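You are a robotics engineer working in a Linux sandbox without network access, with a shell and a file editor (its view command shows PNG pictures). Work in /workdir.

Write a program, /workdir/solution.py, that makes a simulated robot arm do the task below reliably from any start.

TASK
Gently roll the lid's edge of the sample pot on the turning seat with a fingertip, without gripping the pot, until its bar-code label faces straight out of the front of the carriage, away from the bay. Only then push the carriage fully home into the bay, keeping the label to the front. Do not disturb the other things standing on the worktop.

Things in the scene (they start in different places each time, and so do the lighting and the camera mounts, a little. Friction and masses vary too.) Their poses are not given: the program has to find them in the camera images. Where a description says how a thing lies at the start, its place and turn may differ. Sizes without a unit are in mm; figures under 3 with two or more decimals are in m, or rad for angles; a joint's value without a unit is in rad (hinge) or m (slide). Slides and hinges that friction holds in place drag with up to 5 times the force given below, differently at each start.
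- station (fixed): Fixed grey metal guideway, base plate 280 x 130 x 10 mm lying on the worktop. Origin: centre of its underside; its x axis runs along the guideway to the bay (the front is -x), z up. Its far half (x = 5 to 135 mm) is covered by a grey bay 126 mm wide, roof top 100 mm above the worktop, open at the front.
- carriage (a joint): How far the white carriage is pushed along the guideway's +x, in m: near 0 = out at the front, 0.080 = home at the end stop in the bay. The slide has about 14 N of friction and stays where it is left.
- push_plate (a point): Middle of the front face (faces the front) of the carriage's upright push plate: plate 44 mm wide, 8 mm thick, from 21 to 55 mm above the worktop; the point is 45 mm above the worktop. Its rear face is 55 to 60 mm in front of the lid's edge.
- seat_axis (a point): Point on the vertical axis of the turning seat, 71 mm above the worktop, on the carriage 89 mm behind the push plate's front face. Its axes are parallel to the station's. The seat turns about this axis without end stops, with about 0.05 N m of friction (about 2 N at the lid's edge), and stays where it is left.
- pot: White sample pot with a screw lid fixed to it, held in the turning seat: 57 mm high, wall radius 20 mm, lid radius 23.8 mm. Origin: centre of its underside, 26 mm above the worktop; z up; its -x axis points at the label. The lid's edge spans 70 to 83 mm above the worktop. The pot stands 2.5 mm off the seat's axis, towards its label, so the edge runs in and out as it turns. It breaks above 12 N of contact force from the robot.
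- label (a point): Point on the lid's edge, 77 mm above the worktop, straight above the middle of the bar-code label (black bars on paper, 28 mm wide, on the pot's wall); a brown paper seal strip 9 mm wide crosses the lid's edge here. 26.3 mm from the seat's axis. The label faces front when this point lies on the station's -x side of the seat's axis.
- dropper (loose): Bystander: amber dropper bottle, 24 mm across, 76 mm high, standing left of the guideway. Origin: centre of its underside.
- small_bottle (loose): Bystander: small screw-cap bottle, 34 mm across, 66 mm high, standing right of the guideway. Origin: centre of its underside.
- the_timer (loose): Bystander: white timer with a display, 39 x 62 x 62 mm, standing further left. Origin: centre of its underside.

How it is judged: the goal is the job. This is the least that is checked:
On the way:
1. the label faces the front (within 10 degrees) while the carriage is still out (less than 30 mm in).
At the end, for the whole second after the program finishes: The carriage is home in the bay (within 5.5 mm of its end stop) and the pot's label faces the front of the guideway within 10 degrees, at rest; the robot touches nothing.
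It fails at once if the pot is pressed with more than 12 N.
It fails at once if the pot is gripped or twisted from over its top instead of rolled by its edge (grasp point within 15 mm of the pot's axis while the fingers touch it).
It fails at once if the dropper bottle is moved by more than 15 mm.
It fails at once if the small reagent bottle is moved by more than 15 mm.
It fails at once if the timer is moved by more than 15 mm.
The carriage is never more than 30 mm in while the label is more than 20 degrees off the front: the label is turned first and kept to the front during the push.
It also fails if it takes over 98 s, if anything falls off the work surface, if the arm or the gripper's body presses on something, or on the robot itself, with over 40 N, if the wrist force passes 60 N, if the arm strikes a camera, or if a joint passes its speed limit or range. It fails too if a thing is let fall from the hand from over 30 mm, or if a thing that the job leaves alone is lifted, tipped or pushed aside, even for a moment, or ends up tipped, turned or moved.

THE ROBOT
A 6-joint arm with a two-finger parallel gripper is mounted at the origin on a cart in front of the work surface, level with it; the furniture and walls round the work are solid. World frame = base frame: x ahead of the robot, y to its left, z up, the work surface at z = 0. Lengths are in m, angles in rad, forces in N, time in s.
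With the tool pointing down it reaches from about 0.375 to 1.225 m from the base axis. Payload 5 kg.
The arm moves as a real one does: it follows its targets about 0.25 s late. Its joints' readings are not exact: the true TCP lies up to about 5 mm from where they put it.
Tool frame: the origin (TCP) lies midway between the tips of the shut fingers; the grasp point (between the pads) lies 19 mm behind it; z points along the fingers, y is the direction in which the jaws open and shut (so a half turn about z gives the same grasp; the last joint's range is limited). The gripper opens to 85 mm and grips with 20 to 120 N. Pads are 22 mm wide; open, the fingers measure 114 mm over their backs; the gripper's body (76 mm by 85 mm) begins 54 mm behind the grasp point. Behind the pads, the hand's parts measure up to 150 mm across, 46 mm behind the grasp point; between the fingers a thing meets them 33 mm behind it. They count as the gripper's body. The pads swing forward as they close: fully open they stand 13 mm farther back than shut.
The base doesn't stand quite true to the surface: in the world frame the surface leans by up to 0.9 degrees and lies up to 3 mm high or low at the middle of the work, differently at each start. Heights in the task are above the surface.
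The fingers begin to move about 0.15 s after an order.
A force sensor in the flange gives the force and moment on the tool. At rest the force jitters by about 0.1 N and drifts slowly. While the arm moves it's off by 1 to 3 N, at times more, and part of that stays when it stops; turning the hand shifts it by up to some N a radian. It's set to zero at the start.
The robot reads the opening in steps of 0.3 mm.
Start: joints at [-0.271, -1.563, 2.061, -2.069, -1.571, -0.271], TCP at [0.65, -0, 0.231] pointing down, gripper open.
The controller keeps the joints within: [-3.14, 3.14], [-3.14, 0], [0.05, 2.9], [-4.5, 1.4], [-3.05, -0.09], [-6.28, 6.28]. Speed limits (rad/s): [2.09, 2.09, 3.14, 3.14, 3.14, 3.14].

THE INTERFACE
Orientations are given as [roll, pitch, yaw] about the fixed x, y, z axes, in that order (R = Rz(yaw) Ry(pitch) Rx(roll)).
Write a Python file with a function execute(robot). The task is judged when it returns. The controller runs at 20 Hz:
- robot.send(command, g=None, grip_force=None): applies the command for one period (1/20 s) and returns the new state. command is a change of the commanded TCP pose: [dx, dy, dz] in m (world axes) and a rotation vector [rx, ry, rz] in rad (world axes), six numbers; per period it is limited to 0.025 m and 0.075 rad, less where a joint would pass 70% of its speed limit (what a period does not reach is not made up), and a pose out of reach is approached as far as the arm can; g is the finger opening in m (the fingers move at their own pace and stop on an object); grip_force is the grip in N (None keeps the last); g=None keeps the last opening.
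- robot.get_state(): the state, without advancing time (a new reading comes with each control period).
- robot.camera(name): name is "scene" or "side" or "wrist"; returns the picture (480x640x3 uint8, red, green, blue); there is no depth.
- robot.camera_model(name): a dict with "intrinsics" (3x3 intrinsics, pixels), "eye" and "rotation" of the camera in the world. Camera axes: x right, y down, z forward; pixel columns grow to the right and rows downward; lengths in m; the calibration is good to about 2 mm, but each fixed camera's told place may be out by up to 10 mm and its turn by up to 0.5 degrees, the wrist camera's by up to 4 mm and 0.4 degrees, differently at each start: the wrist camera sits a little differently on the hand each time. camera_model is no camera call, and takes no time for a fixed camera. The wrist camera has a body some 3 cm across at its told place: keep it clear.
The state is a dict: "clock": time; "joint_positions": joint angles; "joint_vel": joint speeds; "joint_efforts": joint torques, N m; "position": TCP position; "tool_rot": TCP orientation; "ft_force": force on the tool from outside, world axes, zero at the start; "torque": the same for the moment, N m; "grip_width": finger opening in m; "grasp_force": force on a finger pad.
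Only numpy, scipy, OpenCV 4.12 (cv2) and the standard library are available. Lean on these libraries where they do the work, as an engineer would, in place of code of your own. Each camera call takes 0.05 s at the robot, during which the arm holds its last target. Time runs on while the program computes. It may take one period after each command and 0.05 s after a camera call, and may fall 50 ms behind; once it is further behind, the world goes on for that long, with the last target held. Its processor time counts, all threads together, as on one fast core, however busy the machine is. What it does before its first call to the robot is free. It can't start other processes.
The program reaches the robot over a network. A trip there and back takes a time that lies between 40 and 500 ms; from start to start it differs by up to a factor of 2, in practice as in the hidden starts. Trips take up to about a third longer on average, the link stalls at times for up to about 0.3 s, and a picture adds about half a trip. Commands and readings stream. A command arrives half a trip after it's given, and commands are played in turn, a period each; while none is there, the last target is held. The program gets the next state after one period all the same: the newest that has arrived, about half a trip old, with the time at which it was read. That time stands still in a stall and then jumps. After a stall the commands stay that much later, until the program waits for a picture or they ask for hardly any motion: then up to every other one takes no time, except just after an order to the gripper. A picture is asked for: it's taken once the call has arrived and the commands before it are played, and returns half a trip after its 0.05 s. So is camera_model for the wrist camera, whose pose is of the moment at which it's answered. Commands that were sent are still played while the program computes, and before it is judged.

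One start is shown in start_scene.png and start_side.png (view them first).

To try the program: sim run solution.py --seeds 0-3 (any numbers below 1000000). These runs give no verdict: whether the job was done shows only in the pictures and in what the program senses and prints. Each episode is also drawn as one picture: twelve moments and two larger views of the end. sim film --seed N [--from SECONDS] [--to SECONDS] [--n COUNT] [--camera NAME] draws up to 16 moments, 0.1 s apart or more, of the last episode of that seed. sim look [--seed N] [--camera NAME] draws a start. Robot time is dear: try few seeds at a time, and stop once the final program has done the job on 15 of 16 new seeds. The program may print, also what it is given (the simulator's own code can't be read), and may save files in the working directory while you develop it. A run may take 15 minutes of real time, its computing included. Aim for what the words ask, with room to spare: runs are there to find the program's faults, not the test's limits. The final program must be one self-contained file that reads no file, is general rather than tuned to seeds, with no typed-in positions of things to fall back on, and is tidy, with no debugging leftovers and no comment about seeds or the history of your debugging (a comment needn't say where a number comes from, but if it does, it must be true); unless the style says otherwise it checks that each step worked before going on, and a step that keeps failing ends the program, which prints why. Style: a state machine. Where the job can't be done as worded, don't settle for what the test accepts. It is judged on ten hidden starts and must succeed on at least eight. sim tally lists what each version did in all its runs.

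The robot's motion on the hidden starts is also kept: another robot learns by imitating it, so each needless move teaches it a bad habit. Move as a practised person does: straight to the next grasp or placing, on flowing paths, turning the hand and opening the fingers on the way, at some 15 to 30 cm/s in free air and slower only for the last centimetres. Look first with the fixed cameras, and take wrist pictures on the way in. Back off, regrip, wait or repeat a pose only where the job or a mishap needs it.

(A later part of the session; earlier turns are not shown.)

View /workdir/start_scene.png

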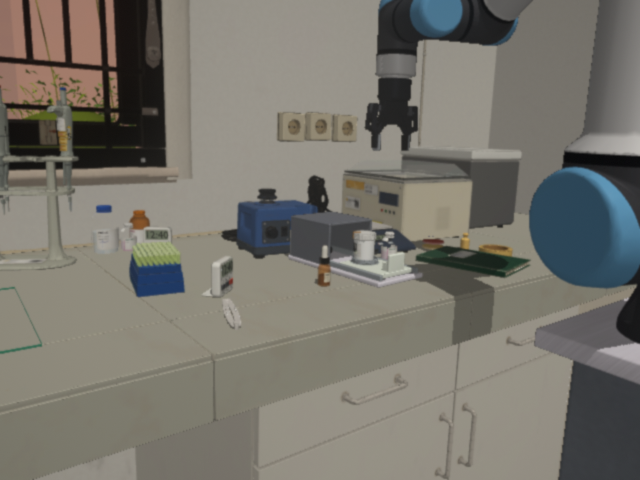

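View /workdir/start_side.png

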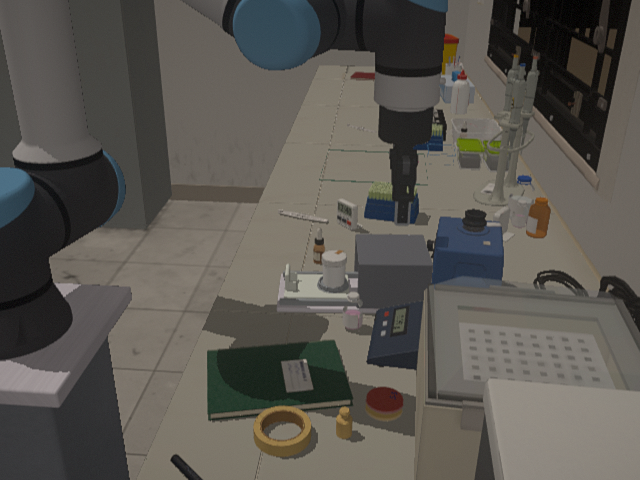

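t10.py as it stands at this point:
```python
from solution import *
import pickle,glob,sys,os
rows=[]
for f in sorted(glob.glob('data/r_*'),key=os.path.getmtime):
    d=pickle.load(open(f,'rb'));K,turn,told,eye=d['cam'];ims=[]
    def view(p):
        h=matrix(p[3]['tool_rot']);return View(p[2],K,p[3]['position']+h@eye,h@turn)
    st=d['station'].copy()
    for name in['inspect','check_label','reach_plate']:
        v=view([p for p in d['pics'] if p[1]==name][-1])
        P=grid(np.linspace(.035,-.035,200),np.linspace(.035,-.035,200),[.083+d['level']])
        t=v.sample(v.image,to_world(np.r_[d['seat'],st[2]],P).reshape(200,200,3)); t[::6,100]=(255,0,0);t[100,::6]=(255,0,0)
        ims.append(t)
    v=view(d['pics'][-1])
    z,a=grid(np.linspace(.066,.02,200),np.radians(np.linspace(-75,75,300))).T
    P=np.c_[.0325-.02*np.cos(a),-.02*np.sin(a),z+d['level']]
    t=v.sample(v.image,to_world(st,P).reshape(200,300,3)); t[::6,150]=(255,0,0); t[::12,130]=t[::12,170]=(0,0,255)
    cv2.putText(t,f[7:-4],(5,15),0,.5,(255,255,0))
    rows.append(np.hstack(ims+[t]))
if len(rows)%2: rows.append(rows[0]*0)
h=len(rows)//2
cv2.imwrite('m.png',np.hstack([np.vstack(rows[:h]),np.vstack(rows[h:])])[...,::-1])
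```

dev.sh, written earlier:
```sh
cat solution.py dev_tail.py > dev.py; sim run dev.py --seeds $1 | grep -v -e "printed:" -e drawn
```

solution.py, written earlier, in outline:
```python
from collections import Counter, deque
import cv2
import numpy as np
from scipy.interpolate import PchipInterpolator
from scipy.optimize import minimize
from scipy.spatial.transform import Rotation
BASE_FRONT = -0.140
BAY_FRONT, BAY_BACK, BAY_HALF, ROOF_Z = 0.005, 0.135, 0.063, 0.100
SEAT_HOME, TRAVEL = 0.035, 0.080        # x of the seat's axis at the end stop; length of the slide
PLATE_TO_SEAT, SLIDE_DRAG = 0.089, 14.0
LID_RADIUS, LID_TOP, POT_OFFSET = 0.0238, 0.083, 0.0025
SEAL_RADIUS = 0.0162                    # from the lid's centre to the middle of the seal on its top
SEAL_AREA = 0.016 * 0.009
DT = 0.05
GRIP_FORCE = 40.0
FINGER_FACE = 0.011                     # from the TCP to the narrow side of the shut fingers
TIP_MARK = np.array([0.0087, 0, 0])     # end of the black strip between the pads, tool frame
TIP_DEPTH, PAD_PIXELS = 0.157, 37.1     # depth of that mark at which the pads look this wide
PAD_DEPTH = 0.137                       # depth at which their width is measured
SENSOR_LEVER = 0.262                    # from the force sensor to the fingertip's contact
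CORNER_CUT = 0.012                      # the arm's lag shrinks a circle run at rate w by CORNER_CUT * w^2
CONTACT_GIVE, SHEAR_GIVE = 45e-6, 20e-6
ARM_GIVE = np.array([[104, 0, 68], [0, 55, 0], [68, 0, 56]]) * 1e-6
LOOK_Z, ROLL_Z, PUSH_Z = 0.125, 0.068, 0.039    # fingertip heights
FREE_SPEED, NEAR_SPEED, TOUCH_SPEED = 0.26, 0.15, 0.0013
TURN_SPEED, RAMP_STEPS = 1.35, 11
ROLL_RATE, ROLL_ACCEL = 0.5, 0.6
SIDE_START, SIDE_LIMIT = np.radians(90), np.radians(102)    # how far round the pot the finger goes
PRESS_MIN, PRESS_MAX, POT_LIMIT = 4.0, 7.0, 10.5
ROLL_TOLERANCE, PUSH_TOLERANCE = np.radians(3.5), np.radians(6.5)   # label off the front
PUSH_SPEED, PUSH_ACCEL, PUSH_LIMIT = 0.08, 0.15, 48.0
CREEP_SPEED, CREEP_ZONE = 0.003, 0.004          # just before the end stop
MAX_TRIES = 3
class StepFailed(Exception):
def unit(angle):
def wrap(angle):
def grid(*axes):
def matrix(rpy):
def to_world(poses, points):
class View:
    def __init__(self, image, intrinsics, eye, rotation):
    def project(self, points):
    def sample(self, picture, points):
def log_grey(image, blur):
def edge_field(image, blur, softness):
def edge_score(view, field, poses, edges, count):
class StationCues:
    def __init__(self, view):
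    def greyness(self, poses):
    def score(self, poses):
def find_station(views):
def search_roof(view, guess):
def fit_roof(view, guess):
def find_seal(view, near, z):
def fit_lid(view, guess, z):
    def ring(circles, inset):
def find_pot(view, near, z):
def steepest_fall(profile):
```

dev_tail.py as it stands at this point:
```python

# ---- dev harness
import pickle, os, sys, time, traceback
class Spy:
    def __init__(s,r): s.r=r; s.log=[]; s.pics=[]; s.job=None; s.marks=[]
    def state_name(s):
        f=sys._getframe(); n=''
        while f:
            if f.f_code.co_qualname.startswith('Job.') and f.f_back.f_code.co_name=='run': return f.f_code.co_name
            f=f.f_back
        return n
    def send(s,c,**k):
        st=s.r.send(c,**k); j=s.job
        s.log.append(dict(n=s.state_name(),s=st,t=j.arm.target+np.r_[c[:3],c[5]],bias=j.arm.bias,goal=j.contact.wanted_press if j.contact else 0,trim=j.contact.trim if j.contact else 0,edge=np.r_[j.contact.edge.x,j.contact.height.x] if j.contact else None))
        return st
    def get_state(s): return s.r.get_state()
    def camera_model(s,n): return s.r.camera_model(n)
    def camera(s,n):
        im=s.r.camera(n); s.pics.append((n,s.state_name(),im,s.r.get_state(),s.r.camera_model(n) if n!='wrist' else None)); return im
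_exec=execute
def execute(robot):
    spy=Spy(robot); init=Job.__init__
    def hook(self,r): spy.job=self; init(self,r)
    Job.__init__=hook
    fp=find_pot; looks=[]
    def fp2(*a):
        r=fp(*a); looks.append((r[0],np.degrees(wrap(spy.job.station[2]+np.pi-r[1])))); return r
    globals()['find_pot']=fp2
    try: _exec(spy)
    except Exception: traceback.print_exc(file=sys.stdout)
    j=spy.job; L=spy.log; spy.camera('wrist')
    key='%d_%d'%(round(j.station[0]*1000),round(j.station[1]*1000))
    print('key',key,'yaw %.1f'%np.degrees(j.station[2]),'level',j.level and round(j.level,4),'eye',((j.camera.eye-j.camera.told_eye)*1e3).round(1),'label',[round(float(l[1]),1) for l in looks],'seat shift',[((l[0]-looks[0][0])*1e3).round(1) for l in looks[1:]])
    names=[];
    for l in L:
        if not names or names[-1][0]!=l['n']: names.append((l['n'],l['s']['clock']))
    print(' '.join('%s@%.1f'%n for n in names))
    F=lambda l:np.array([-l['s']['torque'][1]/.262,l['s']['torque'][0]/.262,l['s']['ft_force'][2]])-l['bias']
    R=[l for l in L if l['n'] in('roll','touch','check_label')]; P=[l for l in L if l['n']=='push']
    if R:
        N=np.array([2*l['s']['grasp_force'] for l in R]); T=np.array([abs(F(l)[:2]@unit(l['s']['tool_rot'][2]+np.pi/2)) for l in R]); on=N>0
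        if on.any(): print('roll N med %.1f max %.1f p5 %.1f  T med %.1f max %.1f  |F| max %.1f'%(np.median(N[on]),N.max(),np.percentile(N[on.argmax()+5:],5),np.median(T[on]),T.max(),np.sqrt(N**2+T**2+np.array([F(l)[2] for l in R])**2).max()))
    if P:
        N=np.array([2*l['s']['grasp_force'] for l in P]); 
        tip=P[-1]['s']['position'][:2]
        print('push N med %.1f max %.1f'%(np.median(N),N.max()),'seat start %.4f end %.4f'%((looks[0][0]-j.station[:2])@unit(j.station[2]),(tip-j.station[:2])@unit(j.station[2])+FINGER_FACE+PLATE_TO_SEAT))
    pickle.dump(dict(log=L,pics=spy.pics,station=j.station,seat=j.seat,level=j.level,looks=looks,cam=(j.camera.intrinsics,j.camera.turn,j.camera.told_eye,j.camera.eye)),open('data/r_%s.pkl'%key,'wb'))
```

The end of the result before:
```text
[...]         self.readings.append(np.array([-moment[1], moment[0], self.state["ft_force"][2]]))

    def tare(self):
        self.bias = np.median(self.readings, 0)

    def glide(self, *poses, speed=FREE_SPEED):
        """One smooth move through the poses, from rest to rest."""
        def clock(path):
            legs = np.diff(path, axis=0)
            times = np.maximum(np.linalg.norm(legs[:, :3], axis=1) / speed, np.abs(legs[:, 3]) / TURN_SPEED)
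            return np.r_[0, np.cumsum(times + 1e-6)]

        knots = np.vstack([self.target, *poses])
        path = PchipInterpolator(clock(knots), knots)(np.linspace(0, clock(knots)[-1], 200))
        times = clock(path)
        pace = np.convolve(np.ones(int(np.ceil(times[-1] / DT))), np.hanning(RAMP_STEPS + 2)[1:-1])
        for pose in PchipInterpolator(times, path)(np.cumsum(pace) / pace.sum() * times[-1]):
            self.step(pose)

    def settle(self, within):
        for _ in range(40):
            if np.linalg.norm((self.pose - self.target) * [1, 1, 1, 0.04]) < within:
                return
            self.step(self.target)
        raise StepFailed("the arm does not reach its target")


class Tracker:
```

```bash
cd /workdir; python3 - <<'E'
t=open('dev_tail.py').read()
t=t.replace("spy.camera('wrist')","spy.camera('side'); spy.camera('wrist')")
t=t.replace("    pickle.dump(","""    on=''.join(l['n'][0] if l['s']['grasp_force']>0 else ' ' for l in L).split()
    print('contacts',[''.join(dict.fromkeys(c)) for c in on])
    pickle.dump(""")
open('dev_tail.py','w').write(t)
E
mv data/r_* old/; md5sum solution.py; for r in 400-403 404-407 408-411; do bash dev.sh $r; done; python3 t10.py
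```

View /workdir/m.png

```text
099094dfc6dcf0214f2eda0ec5252b5d  solution.py
seed 400: ran (20.3 s, 0.22 s of it while the program computed)
  peaks (forces smoothed over 0.04 s; joint_speed as a share of its limit): {'wrist_N': 31.75, 'joint_speed': 0.44}
    Done: carriage at its end stop, label 2.7 degrees off the front.
    key 554_272 yaw -3.6 level 0.0032 eye [ 1.2 -2.4 -0. ] label [-91.1, -3.3] seat shift [array([0.1, 0. ])]
    inspect@0.7 approach@3.4 touch@5.3 roll@7.0 reach_plate@11.6 push@13.2 withdraw@17.2
    roll N med 4.0 max 5.0 p5 3.4  T med 2.2 max 2.3  |F| max 5.5
    push N med 14.1 max 18.4 seat start -0.0410 end 0.0358
    contacts ['tr', 'pw']
seed 401: ran (20.88 s, 0.23 s of it while the program computed)
  peaks (forces smoothed over 0.04 s; joint_speed as a share of its limit): {'wrist_N': 26.4, 'joint_speed': 0.44}
    Done: carriage at its end stop, label 2.5 degrees off the front.
    key 574_192 yaw 8.8 level -0.0001 eye [-2.9 -0.2  0.9] label [160.1, 1.8] seat shift [array([ 0.3, -0.1])]
    inspect@0.5 approach@2.7 touch@4.6 roll@6.0 reach_plate@12.7 push@14.6 withdraw@18.0
    roll N med 4.4 max 5.2 p5 3.4  T med 2.6 max 2.8  |F| max 6.0
    push N med 14.1 max 21.8 seat start -0.0347 end 0.0350
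    contacts ['tr', 'pw']
seed 402: ran (18.33 s, 0.22 s of it while the program computed)
  peaks (forces smoothed over 0.04 s; joint_speed as a share of its limit): {'wrist_N': 24.46, 'joint_speed': 0.43}
    Done: carriage at its end stop, label 1.0 degrees off the front.
    key 547_252 yaw -5.3 level 0.0045 eye [ 1.5 -1.4 -2.5] label [-63.3, -0.7] seat shift [array([0.3, 0.1])]
    inspect@0.5 approach@3.1 touch@4.6 roll@6.7 reach_plate@10.2 push@11.6 withdraw@15.5
    roll N med 3.9 max 5.1 p5 3.4  T med 2.2 max 2.3  |F| max 5.7
    push N med 14.1 max 19.9 seat start -0.0340 end 0.0361
    contacts ['tr', 'pw']
seed 403: ran (21.77 s, 0.2 s of it while the program computed)
  peaks (forces smoothed over 0.04 s; joint_speed as a share of its limit): {'wrist_N': 24.79, 'joint_speed': 0.45}
    Done: carriage at its end stop, label 0.9 degrees off the front.
    key 498_317 yaw 9.4 level 0.0006 eye [-1.4 -3.7 -0.2] label [-135.6, -0.6] seat shift [array([-0.3,  0.3])]
    inspect@0.7 approach@3.7 touch@5.8 roll@7.4 reach_plate@13.4 push@15.3 withdraw@18.7
    roll N med 3.7 max 5.4 p5 3.3  T med 1.8 max 2.5  |F| max 6.1
    push N med 14.2 max 19.1 seat start -0.0385 end 0.0342
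    contacts ['tr', 'pw']
4 run
seed 404: ran (22.4 s, 0.23 s of it while the program computed)
  peaks (forces smoothed over 0.04 s; joint_speed as a share of its limit): {'wrist_N': 30.24, 'joint_speed': 0.44}
    Done: carriage at its end stop, label 0.8 degrees off the front.
    key 549_201 yaw 0.9 level 0.001 eye [-1.5 -4.7  0.6] label [-150.5, 0.9] seat shift [array([-0.2, -0.1])]
    inspect@0.6 approach@3.2 touch@5.1 roll@6.7 reach_plate@13.5 push@15.4 withdraw@19.3
    roll N med 3.7 max 5.4 p5 3.1  T med 2.6 max 2.8  |F| max 6.8
    push N med 14.2 max 20.8 seat start -0.0401 end 0.0354
    contacts ['tr', 'pw']
seed 405: ran (22.2 s, 0.21 s of it while the program computed)
  peaks (forces smoothed over 0.04 s; joint_speed as a share of its limit): {'wrist_N': 27.43, 'joint_speed': 0.44}
    Done: carriage at its end stop, label 1.4 degrees off the front.
    key 586_171 yaw 8.9 level 0.0009 eye [ 0.1 -2.4  0.5] label [-178.2, 0.0] seat shift [array([-0.2,  0.5])]
    inspect@0.5 approach@2.6 touch@4.5 roll@6.4 reach_plate@14.0 push@16.1 withdraw@19.4
    roll N med 4.2 max 6.2 p5 3.0  T med 3.0 max 3.2  |F| max 7.1
    push N med 14.4 max 22.5 seat start -0.0393 end 0.0344
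    contacts ['tr', 'pw']
seed 406: ran (20.69 s, 0.22 s of it while the program computed)
  peaks (forces smoothed over 0.04 s; joint_speed as a share of its limit): {'wrist_N': 31.0, 'joint_speed': 0.43}
    Done: carriage at its end stop, label 3.4 degrees off the front.
    key 508_241 yaw -0.6 level 0.0012 eye [-1.9 -3.1 -0.4] label [121.1, 3.1] seat shift [array([ 0.2, -0.5])]
    inspect@0.6 approach@3.1 touch@5.1 roll@6.5 reach_plate@12.0 push@13.7 withdraw@17.8
    roll N med 4.2 max 5.1 p5 3.4  T med 2.2 max 2.4  |F| max 5.8
    push N med 14.1 max 22.6 seat start -0.0327 end 0.0363
    contacts ['tr', 'pw']
seed 407: ran (21.58 s, 0.23 s of it while the program computed)
  peaks (forces smoothed over 0.04 s; joint_speed as a share of its limit): {'wrist_N': 28.66, 'joint_speed': 0.44}
    Done: carriage at its end stop, label 2.3 degrees off the front.
    key 494_228 yaw -0.5 level 0.0004 eye [-2.8 -0.4  1.7] label [-126.8, -1.7] seat shift [array([-0.2,  0. ])]
    inspect@0.6 approach@3.3 touch@5.2 roll@6.9 reach_plate@12.9 push@14.6 withdraw@18.4
    roll N med 3.7 max 5.2 p5 3.0  T med 2.5 max 2.6  |F| max 6.3
    push N med 14.1 max 20.6 seat start -0.0447 end 0.0352
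    contacts ['tr', 'pw']
4 run
seed 408: ran (20.89 s, 0.23 s of it while the program computed)
  peaks (forces smoothed over 0.04 s; joint_speed as a share of its limit): {'wrist_N': 29.28, 'joint_speed': 0.43}
    Done: carriage at its end stop, label 1.5 degrees off the front.
    key 567_172 yaw -12.4 level -0.0019 eye [1.5 2.1 0.7] label [132.7, 0.8] seat shift [array([ 0.5, -0.3])]
    inspect@0.6 approach@3.0 touch@5.0 roll@6.2 reach_plate@12.2 push@13.9 withdraw@18.0
    roll N med 4.1 max 4.9 p5 3.4  T med 2.4 max 2.5  |F| max 5.7
    push N med 14.1 max 22.3 seat start -0.0390 end 0.0359
    contacts ['tr', 'pw']
seed 409: ran (19.44 s, 0.23 s of it while the program computed)
  peaks (forces smoothed over 0.04 s; joint_speed as a share of its limit): {'wrist_N': 32.19, 'joint_speed': 0.42}
    Done: carriage at its end stop, label 0.2 degrees off the front.
    key 520_224 yaw 8.9 level 0.0011 eye [ 3.6 -1.9 -0.2] label [-66.3, -0.1] seat shift [array([-0.6,  0.1])]
    inspect@0.7 approach@3.2 touch@4.9 roll@6.9 reach_plate@10.8 push@12.4 withdraw@16.3
    roll N med 3.6 max 6.2 p5 3.1  T med 2.2 max 2.3  |F| max 6.9
    push N med 14.3 max 20.1 seat start -0.0417 end 0.0357
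    contacts ['tr', 'pw']
seed 410: ran (20.03 s, 0.23 s of it while the program computed)
  peaks (forces smoothed over 0.04 s; joint_speed as a share of its limit): {'wrist_N': 28.81, 'joint_speed': 0.43}
    Done: carriage at its end stop, label 0.2 degrees off the front.
    key 494_269 yaw -1.8 level 0.0032 eye [ 3.5 -0.8 -1.5] label [125.1, -1.0] seat shift [array([-0. ,  0.3])]
    inspect@0.5 approach@3.1 touch@5.0 roll@6.2 reach_plate@11.8 push@13.4 withdraw@17.2
    roll N med 3.9 max 5.5 p5 3.1  T med 2.4 max 2.6  |F| max 6.1
    push N med 14.2 max 23.0 seat start -0.0395 end 0.0354
    contacts ['tr', 'pw']
seed 411: ran (21.88 s, 0.23 s of it while the program computed)
  peaks (forces smoothed over 0.04 s; joint_speed as a share of its limit): {'wrist_N': 26.41, 'joint_speed': 0.44}
    Done: carriage at its end stop, label 0.3 degrees off the front.
    key 527_324 yaw 6.0 level 0.0013 eye [ 2.4 -0.7  1.4] label [-160.6, 1.4] seat shift [array([-0.6, -0.2])]
    inspect@0.5 approach@3.2 touch@5.1 roll@7.0 reach_plate@13.7 push@15.7 withdraw@19.1
    roll N med 3.8 max 5.4 p5 3.2  T med 2.2 max 2.9  |F| max 6.6
    push N med 14.4 max 21.5 seat start -0.0348 end 0.0347
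    contacts ['tr', 'pw']
4 run
```

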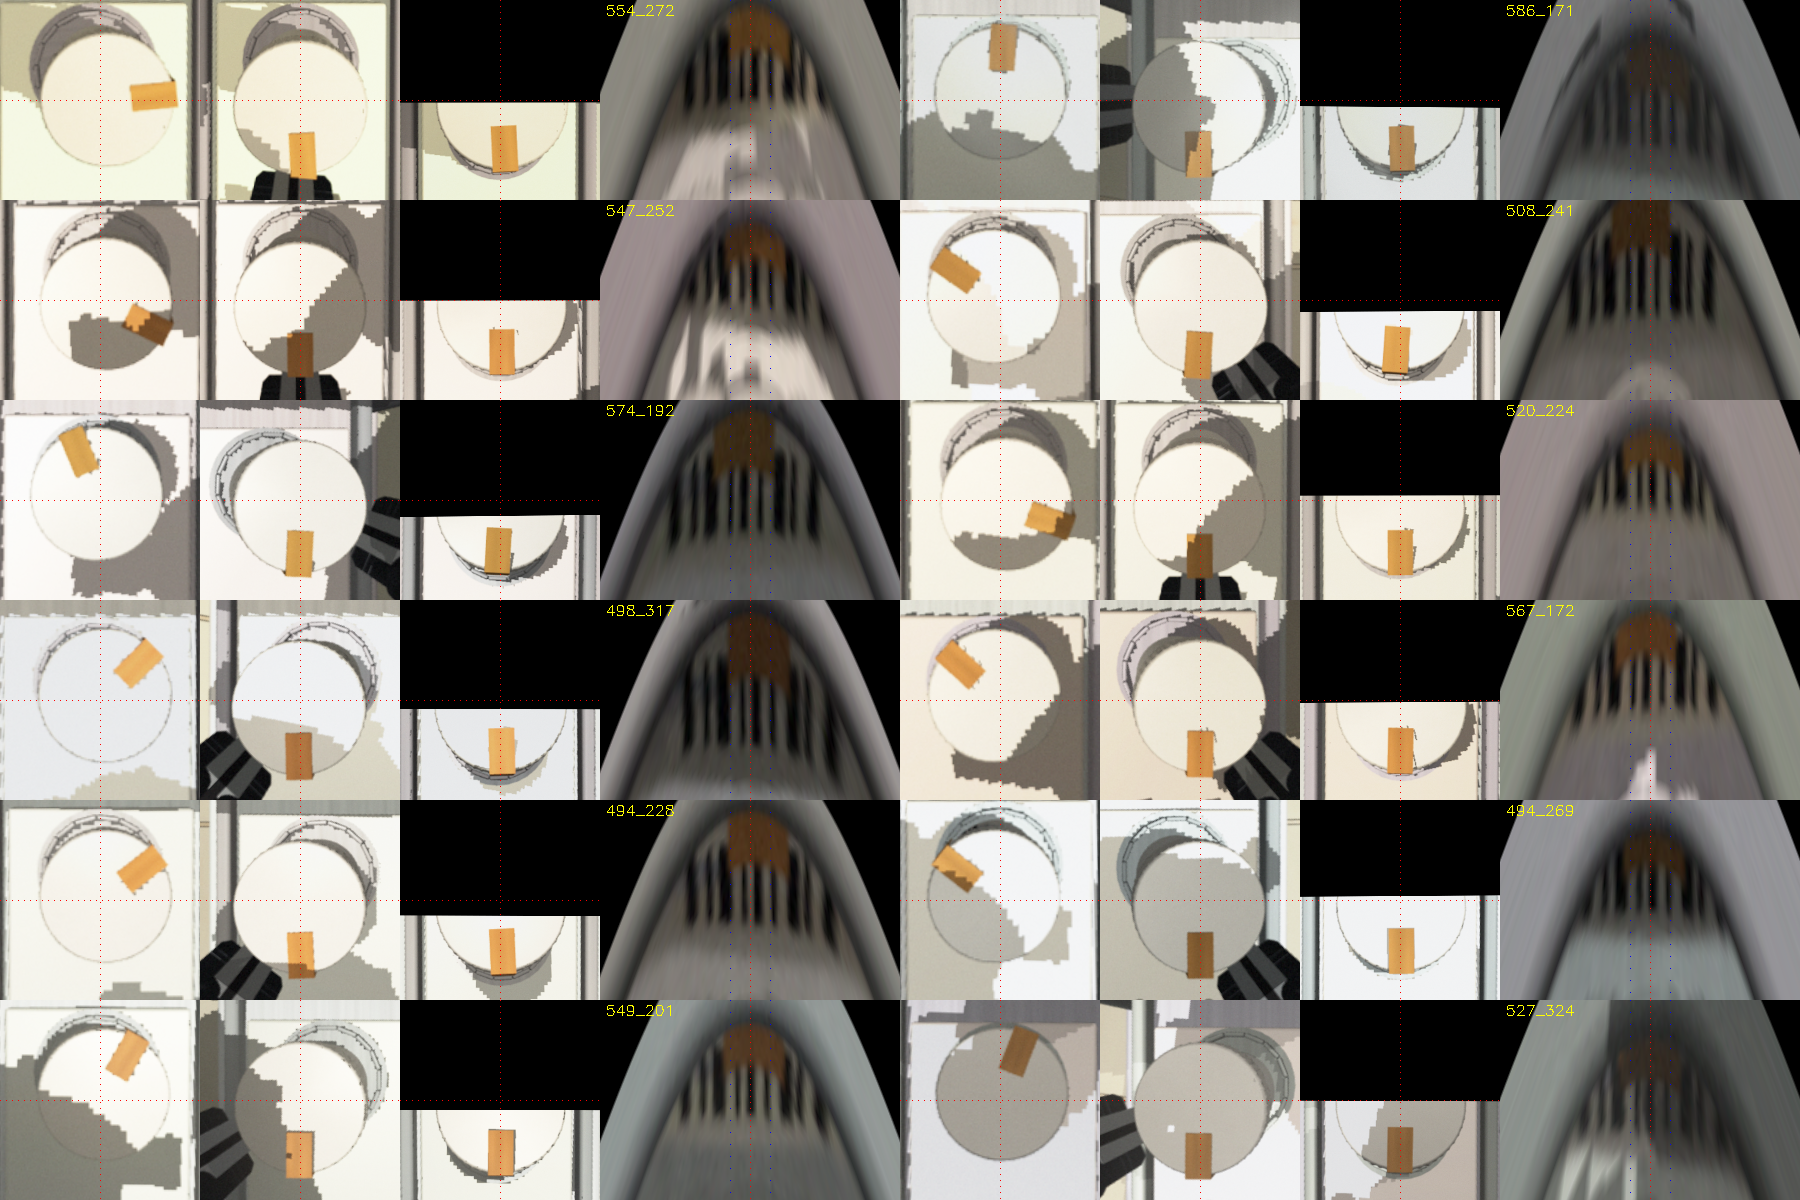

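```bash
cd /workdir; sim run solution.py --seeds 412-415; md5sum solution.py; sim tally solution.py
python3 - <<'E'
import glob,cv2,pickle,numpy as np
from solution import *
r=[]
for f in sorted(glob.glob('data/r_*')):
    d=pickle.load(open(f,'rb'));P=[p for p in d['pics'] if p[0]=='side'];m=P[0][4]
    u=View(None,m['intrinsics'],m['eye'],matrix(m['rotation'])).project(np.r_[d['station'][:2],.04]).astype(int)
    a,b=[cv2.cvtColor(p[2],cv2.COLOR_RGB2GRAY)[u[1]-85:u[1]+75,u[0]-90:u[0]+70] for p in(P[0],P[-1])]
    r.append(cv2.resize(np.dstack([a,a,b]),None,fx=2,fy=2))
cv2.imwrite('m.png',np.vstack([np.hstack(r[:6]),np.hstack(r[6:])]))
F=[sorted(glob.glob('pics/film_*_%d.png'%s))[-1] for s in range(412,416)]
I=[cv2.imread(f)[675:] for f in F];cv2.imwrite('m2.png',cv2.resize(np.vstack([np.hstack(I[:2]),np.hstack(I[2:])]),None,fx=.8,fy=.8))
E
```

View /workdir/m.png

View /workdir/m2.png

```text
seed 412: ran (18.78 s, 0.16 s of it while the program computed)
  peaks (forces smoothed over 0.04 s; joint_speed as a share of its limit): {'wrist_N': 24.01, 'joint_speed': 0.43}
  printed:
    Done: carriage at its end stop, label 0.9 degrees off the front.
seed 413: ran (19.32 s, 0.17 s of it while the program computed)
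  peaks (forces smoothed over 0.04 s; joint_speed as a share of its limit): {'wrist_N': 25.78, 'joint_speed': 0.42}
  printed:
    Done: carriage at its end stop, label 0.7 degrees off the front.
seed 414: ran (18.37 s, 0.2 s of it while the program computed)
  peaks (forces smoothed over 0.04 s; joint_speed as a share of its limit): {'wrist_N': 24.97, 'joint_speed': 0.42}
  printed:
    Done: carriage at its end stop, label 1.1 degrees off the front.
seed 415: ran (19.5 s, 0.18 s of it while the program computed)
  peaks (forces smoothed over 0.04 s; joint_speed as a share of its limit): {'wrist_N': 29.65, 'joint_speed': 0.43}
  printed:
    Done: carriage at its end stop, label 1.2 degrees off the front.
seed 412 drawn, picture: /workdir/pics/film_75_412.png
seed 413 drawn, picture: /workdir/pics/film_75_413.png
seed 414 drawn, picture: /workdir/pics/film_75_414.png
seed 415 drawn, picture: /workdir/pics/film_75_415.png
4 run
099094dfc6dcf0214f2eda0ec5252b5d  solution.py
versions 1-6: 19 runs
version 7, dev.py: 4 runs, on seeds 1-4; peak wrist force 30 N, highest fall 0 mm, largest shift of a thing to be left alone 0 mm
version 8, dev.py: 4 runs, on seeds 1,4-5,7; peak wrist force 58 N, highest fall 0 mm, largest shift of a thing to be left alone 0 mm
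version 9, dev.py: 4 runs, on seeds 1,5,8-9; peak wrist force 39 N, highest fall 0 mm, largest shift of a thing to be left alone 0 mm
version 10, fault.py: 1 runs, on seeds 3; peak wrist force 34 N, highest fall 0 mm, largest shift of a thing to be left alone 0 mm
version 11, dev.py: 8 runs, on seeds 100-107; peak wrist force 47 N, highest fall 0 mm, largest shift of a thing to be left alone 0 mm
version 12, dev.py: 8 runs, on seeds 200-207; peak wrist force 30 N, highest fall 0 mm, largest shift of a thing to be left alone 0 mm
version 13, fault.py: 1 runs, on seeds 201; peak wrist force 26 N, highest fall 0 mm, largest shift of a thing to be left alone 0 mm
version 14, fault.py: 1 runs, on seeds 201; peak wrist force 27 N, highest fall 0 mm, largest shift of a thing to be left alone 0 mm
version 15, dev.py: 1 runs, on seeds 207; peak wrist force 30 N, highest fall 0 mm, largest shift of a thing to be left alone 0 mm
version 16, dev.py: 8 runs, on seeds 300-307; peak wrist force 33 N, highest fall 0 mm, largest shift of a thing to be left alone 0 mm
version 17, dev.py: 12 runs, on seeds 400-411; peak wrist force 32 N, highest fall 0 mm, largest shift of a thing to be left alone 0 mm
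version 18, solution.py as it stands: 4 runs, on seeds 412-415; peak wrist force 30 N, highest fall 0 mm, largest shift of a thing to be left alone 0 mm
```

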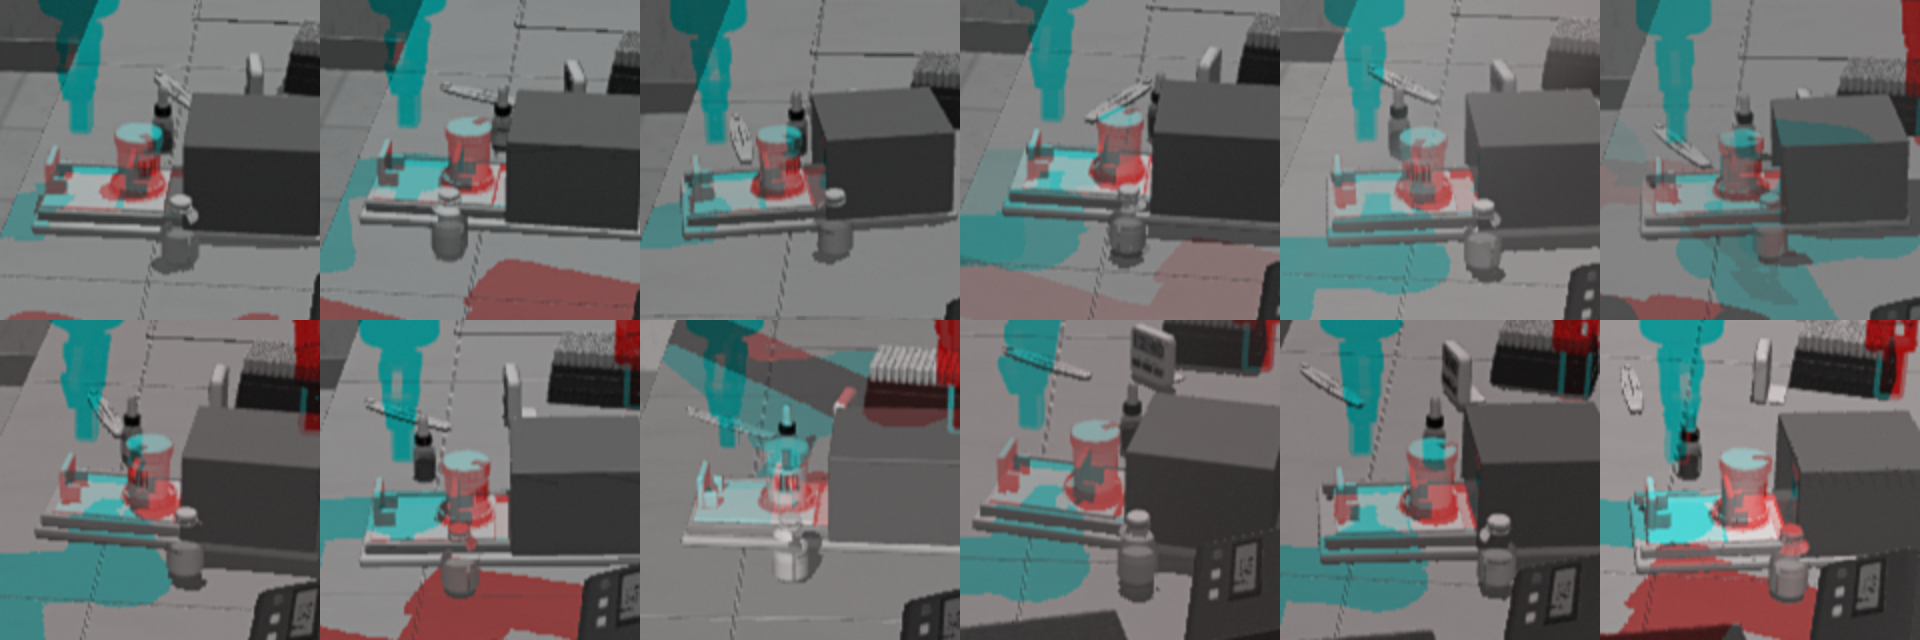

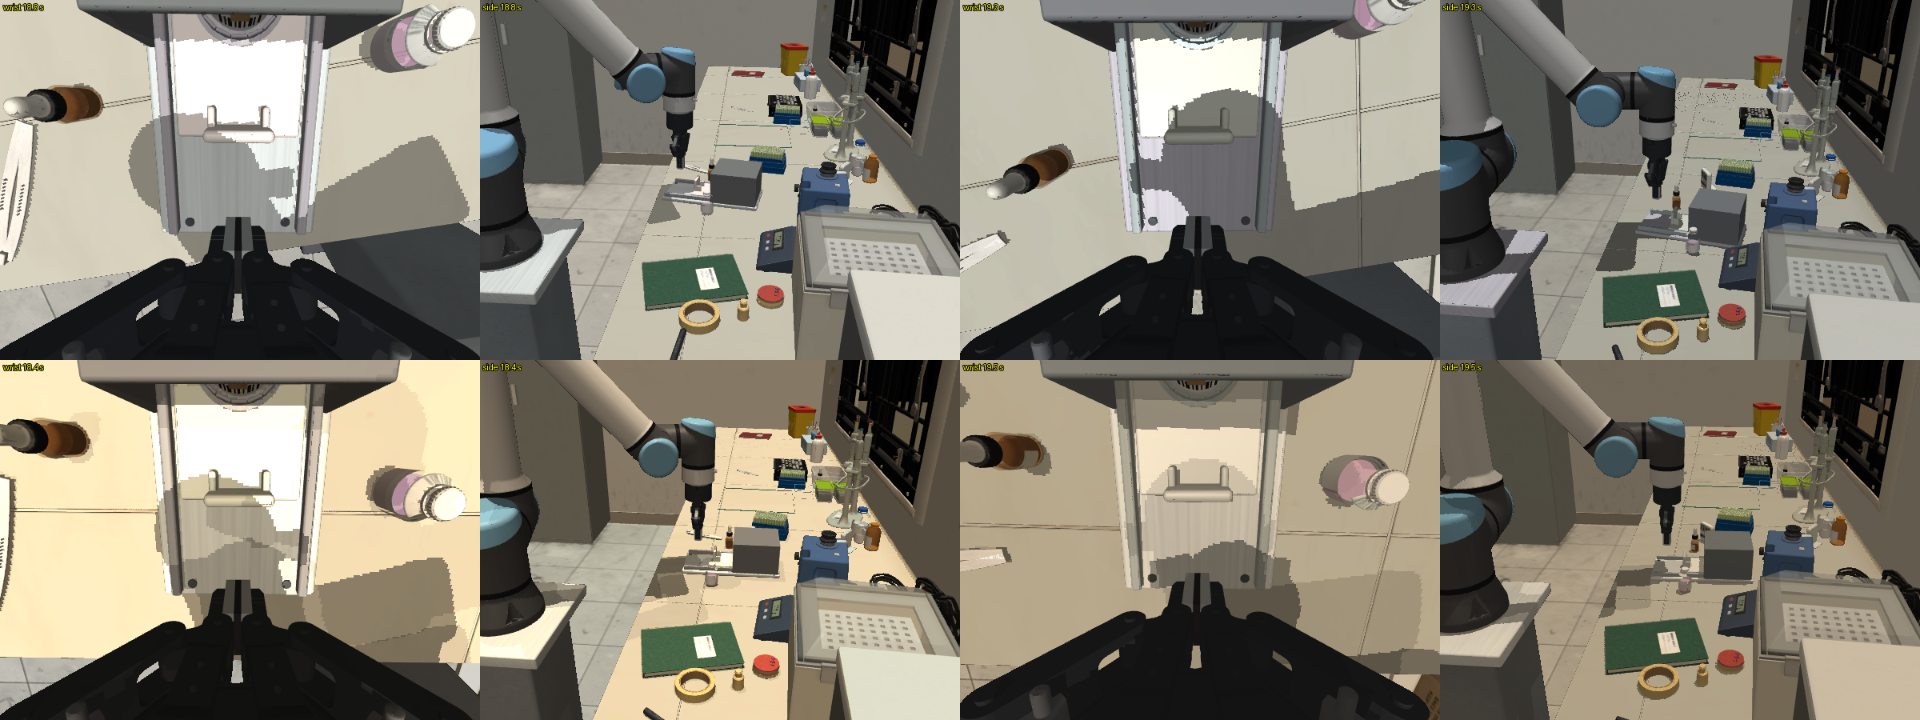

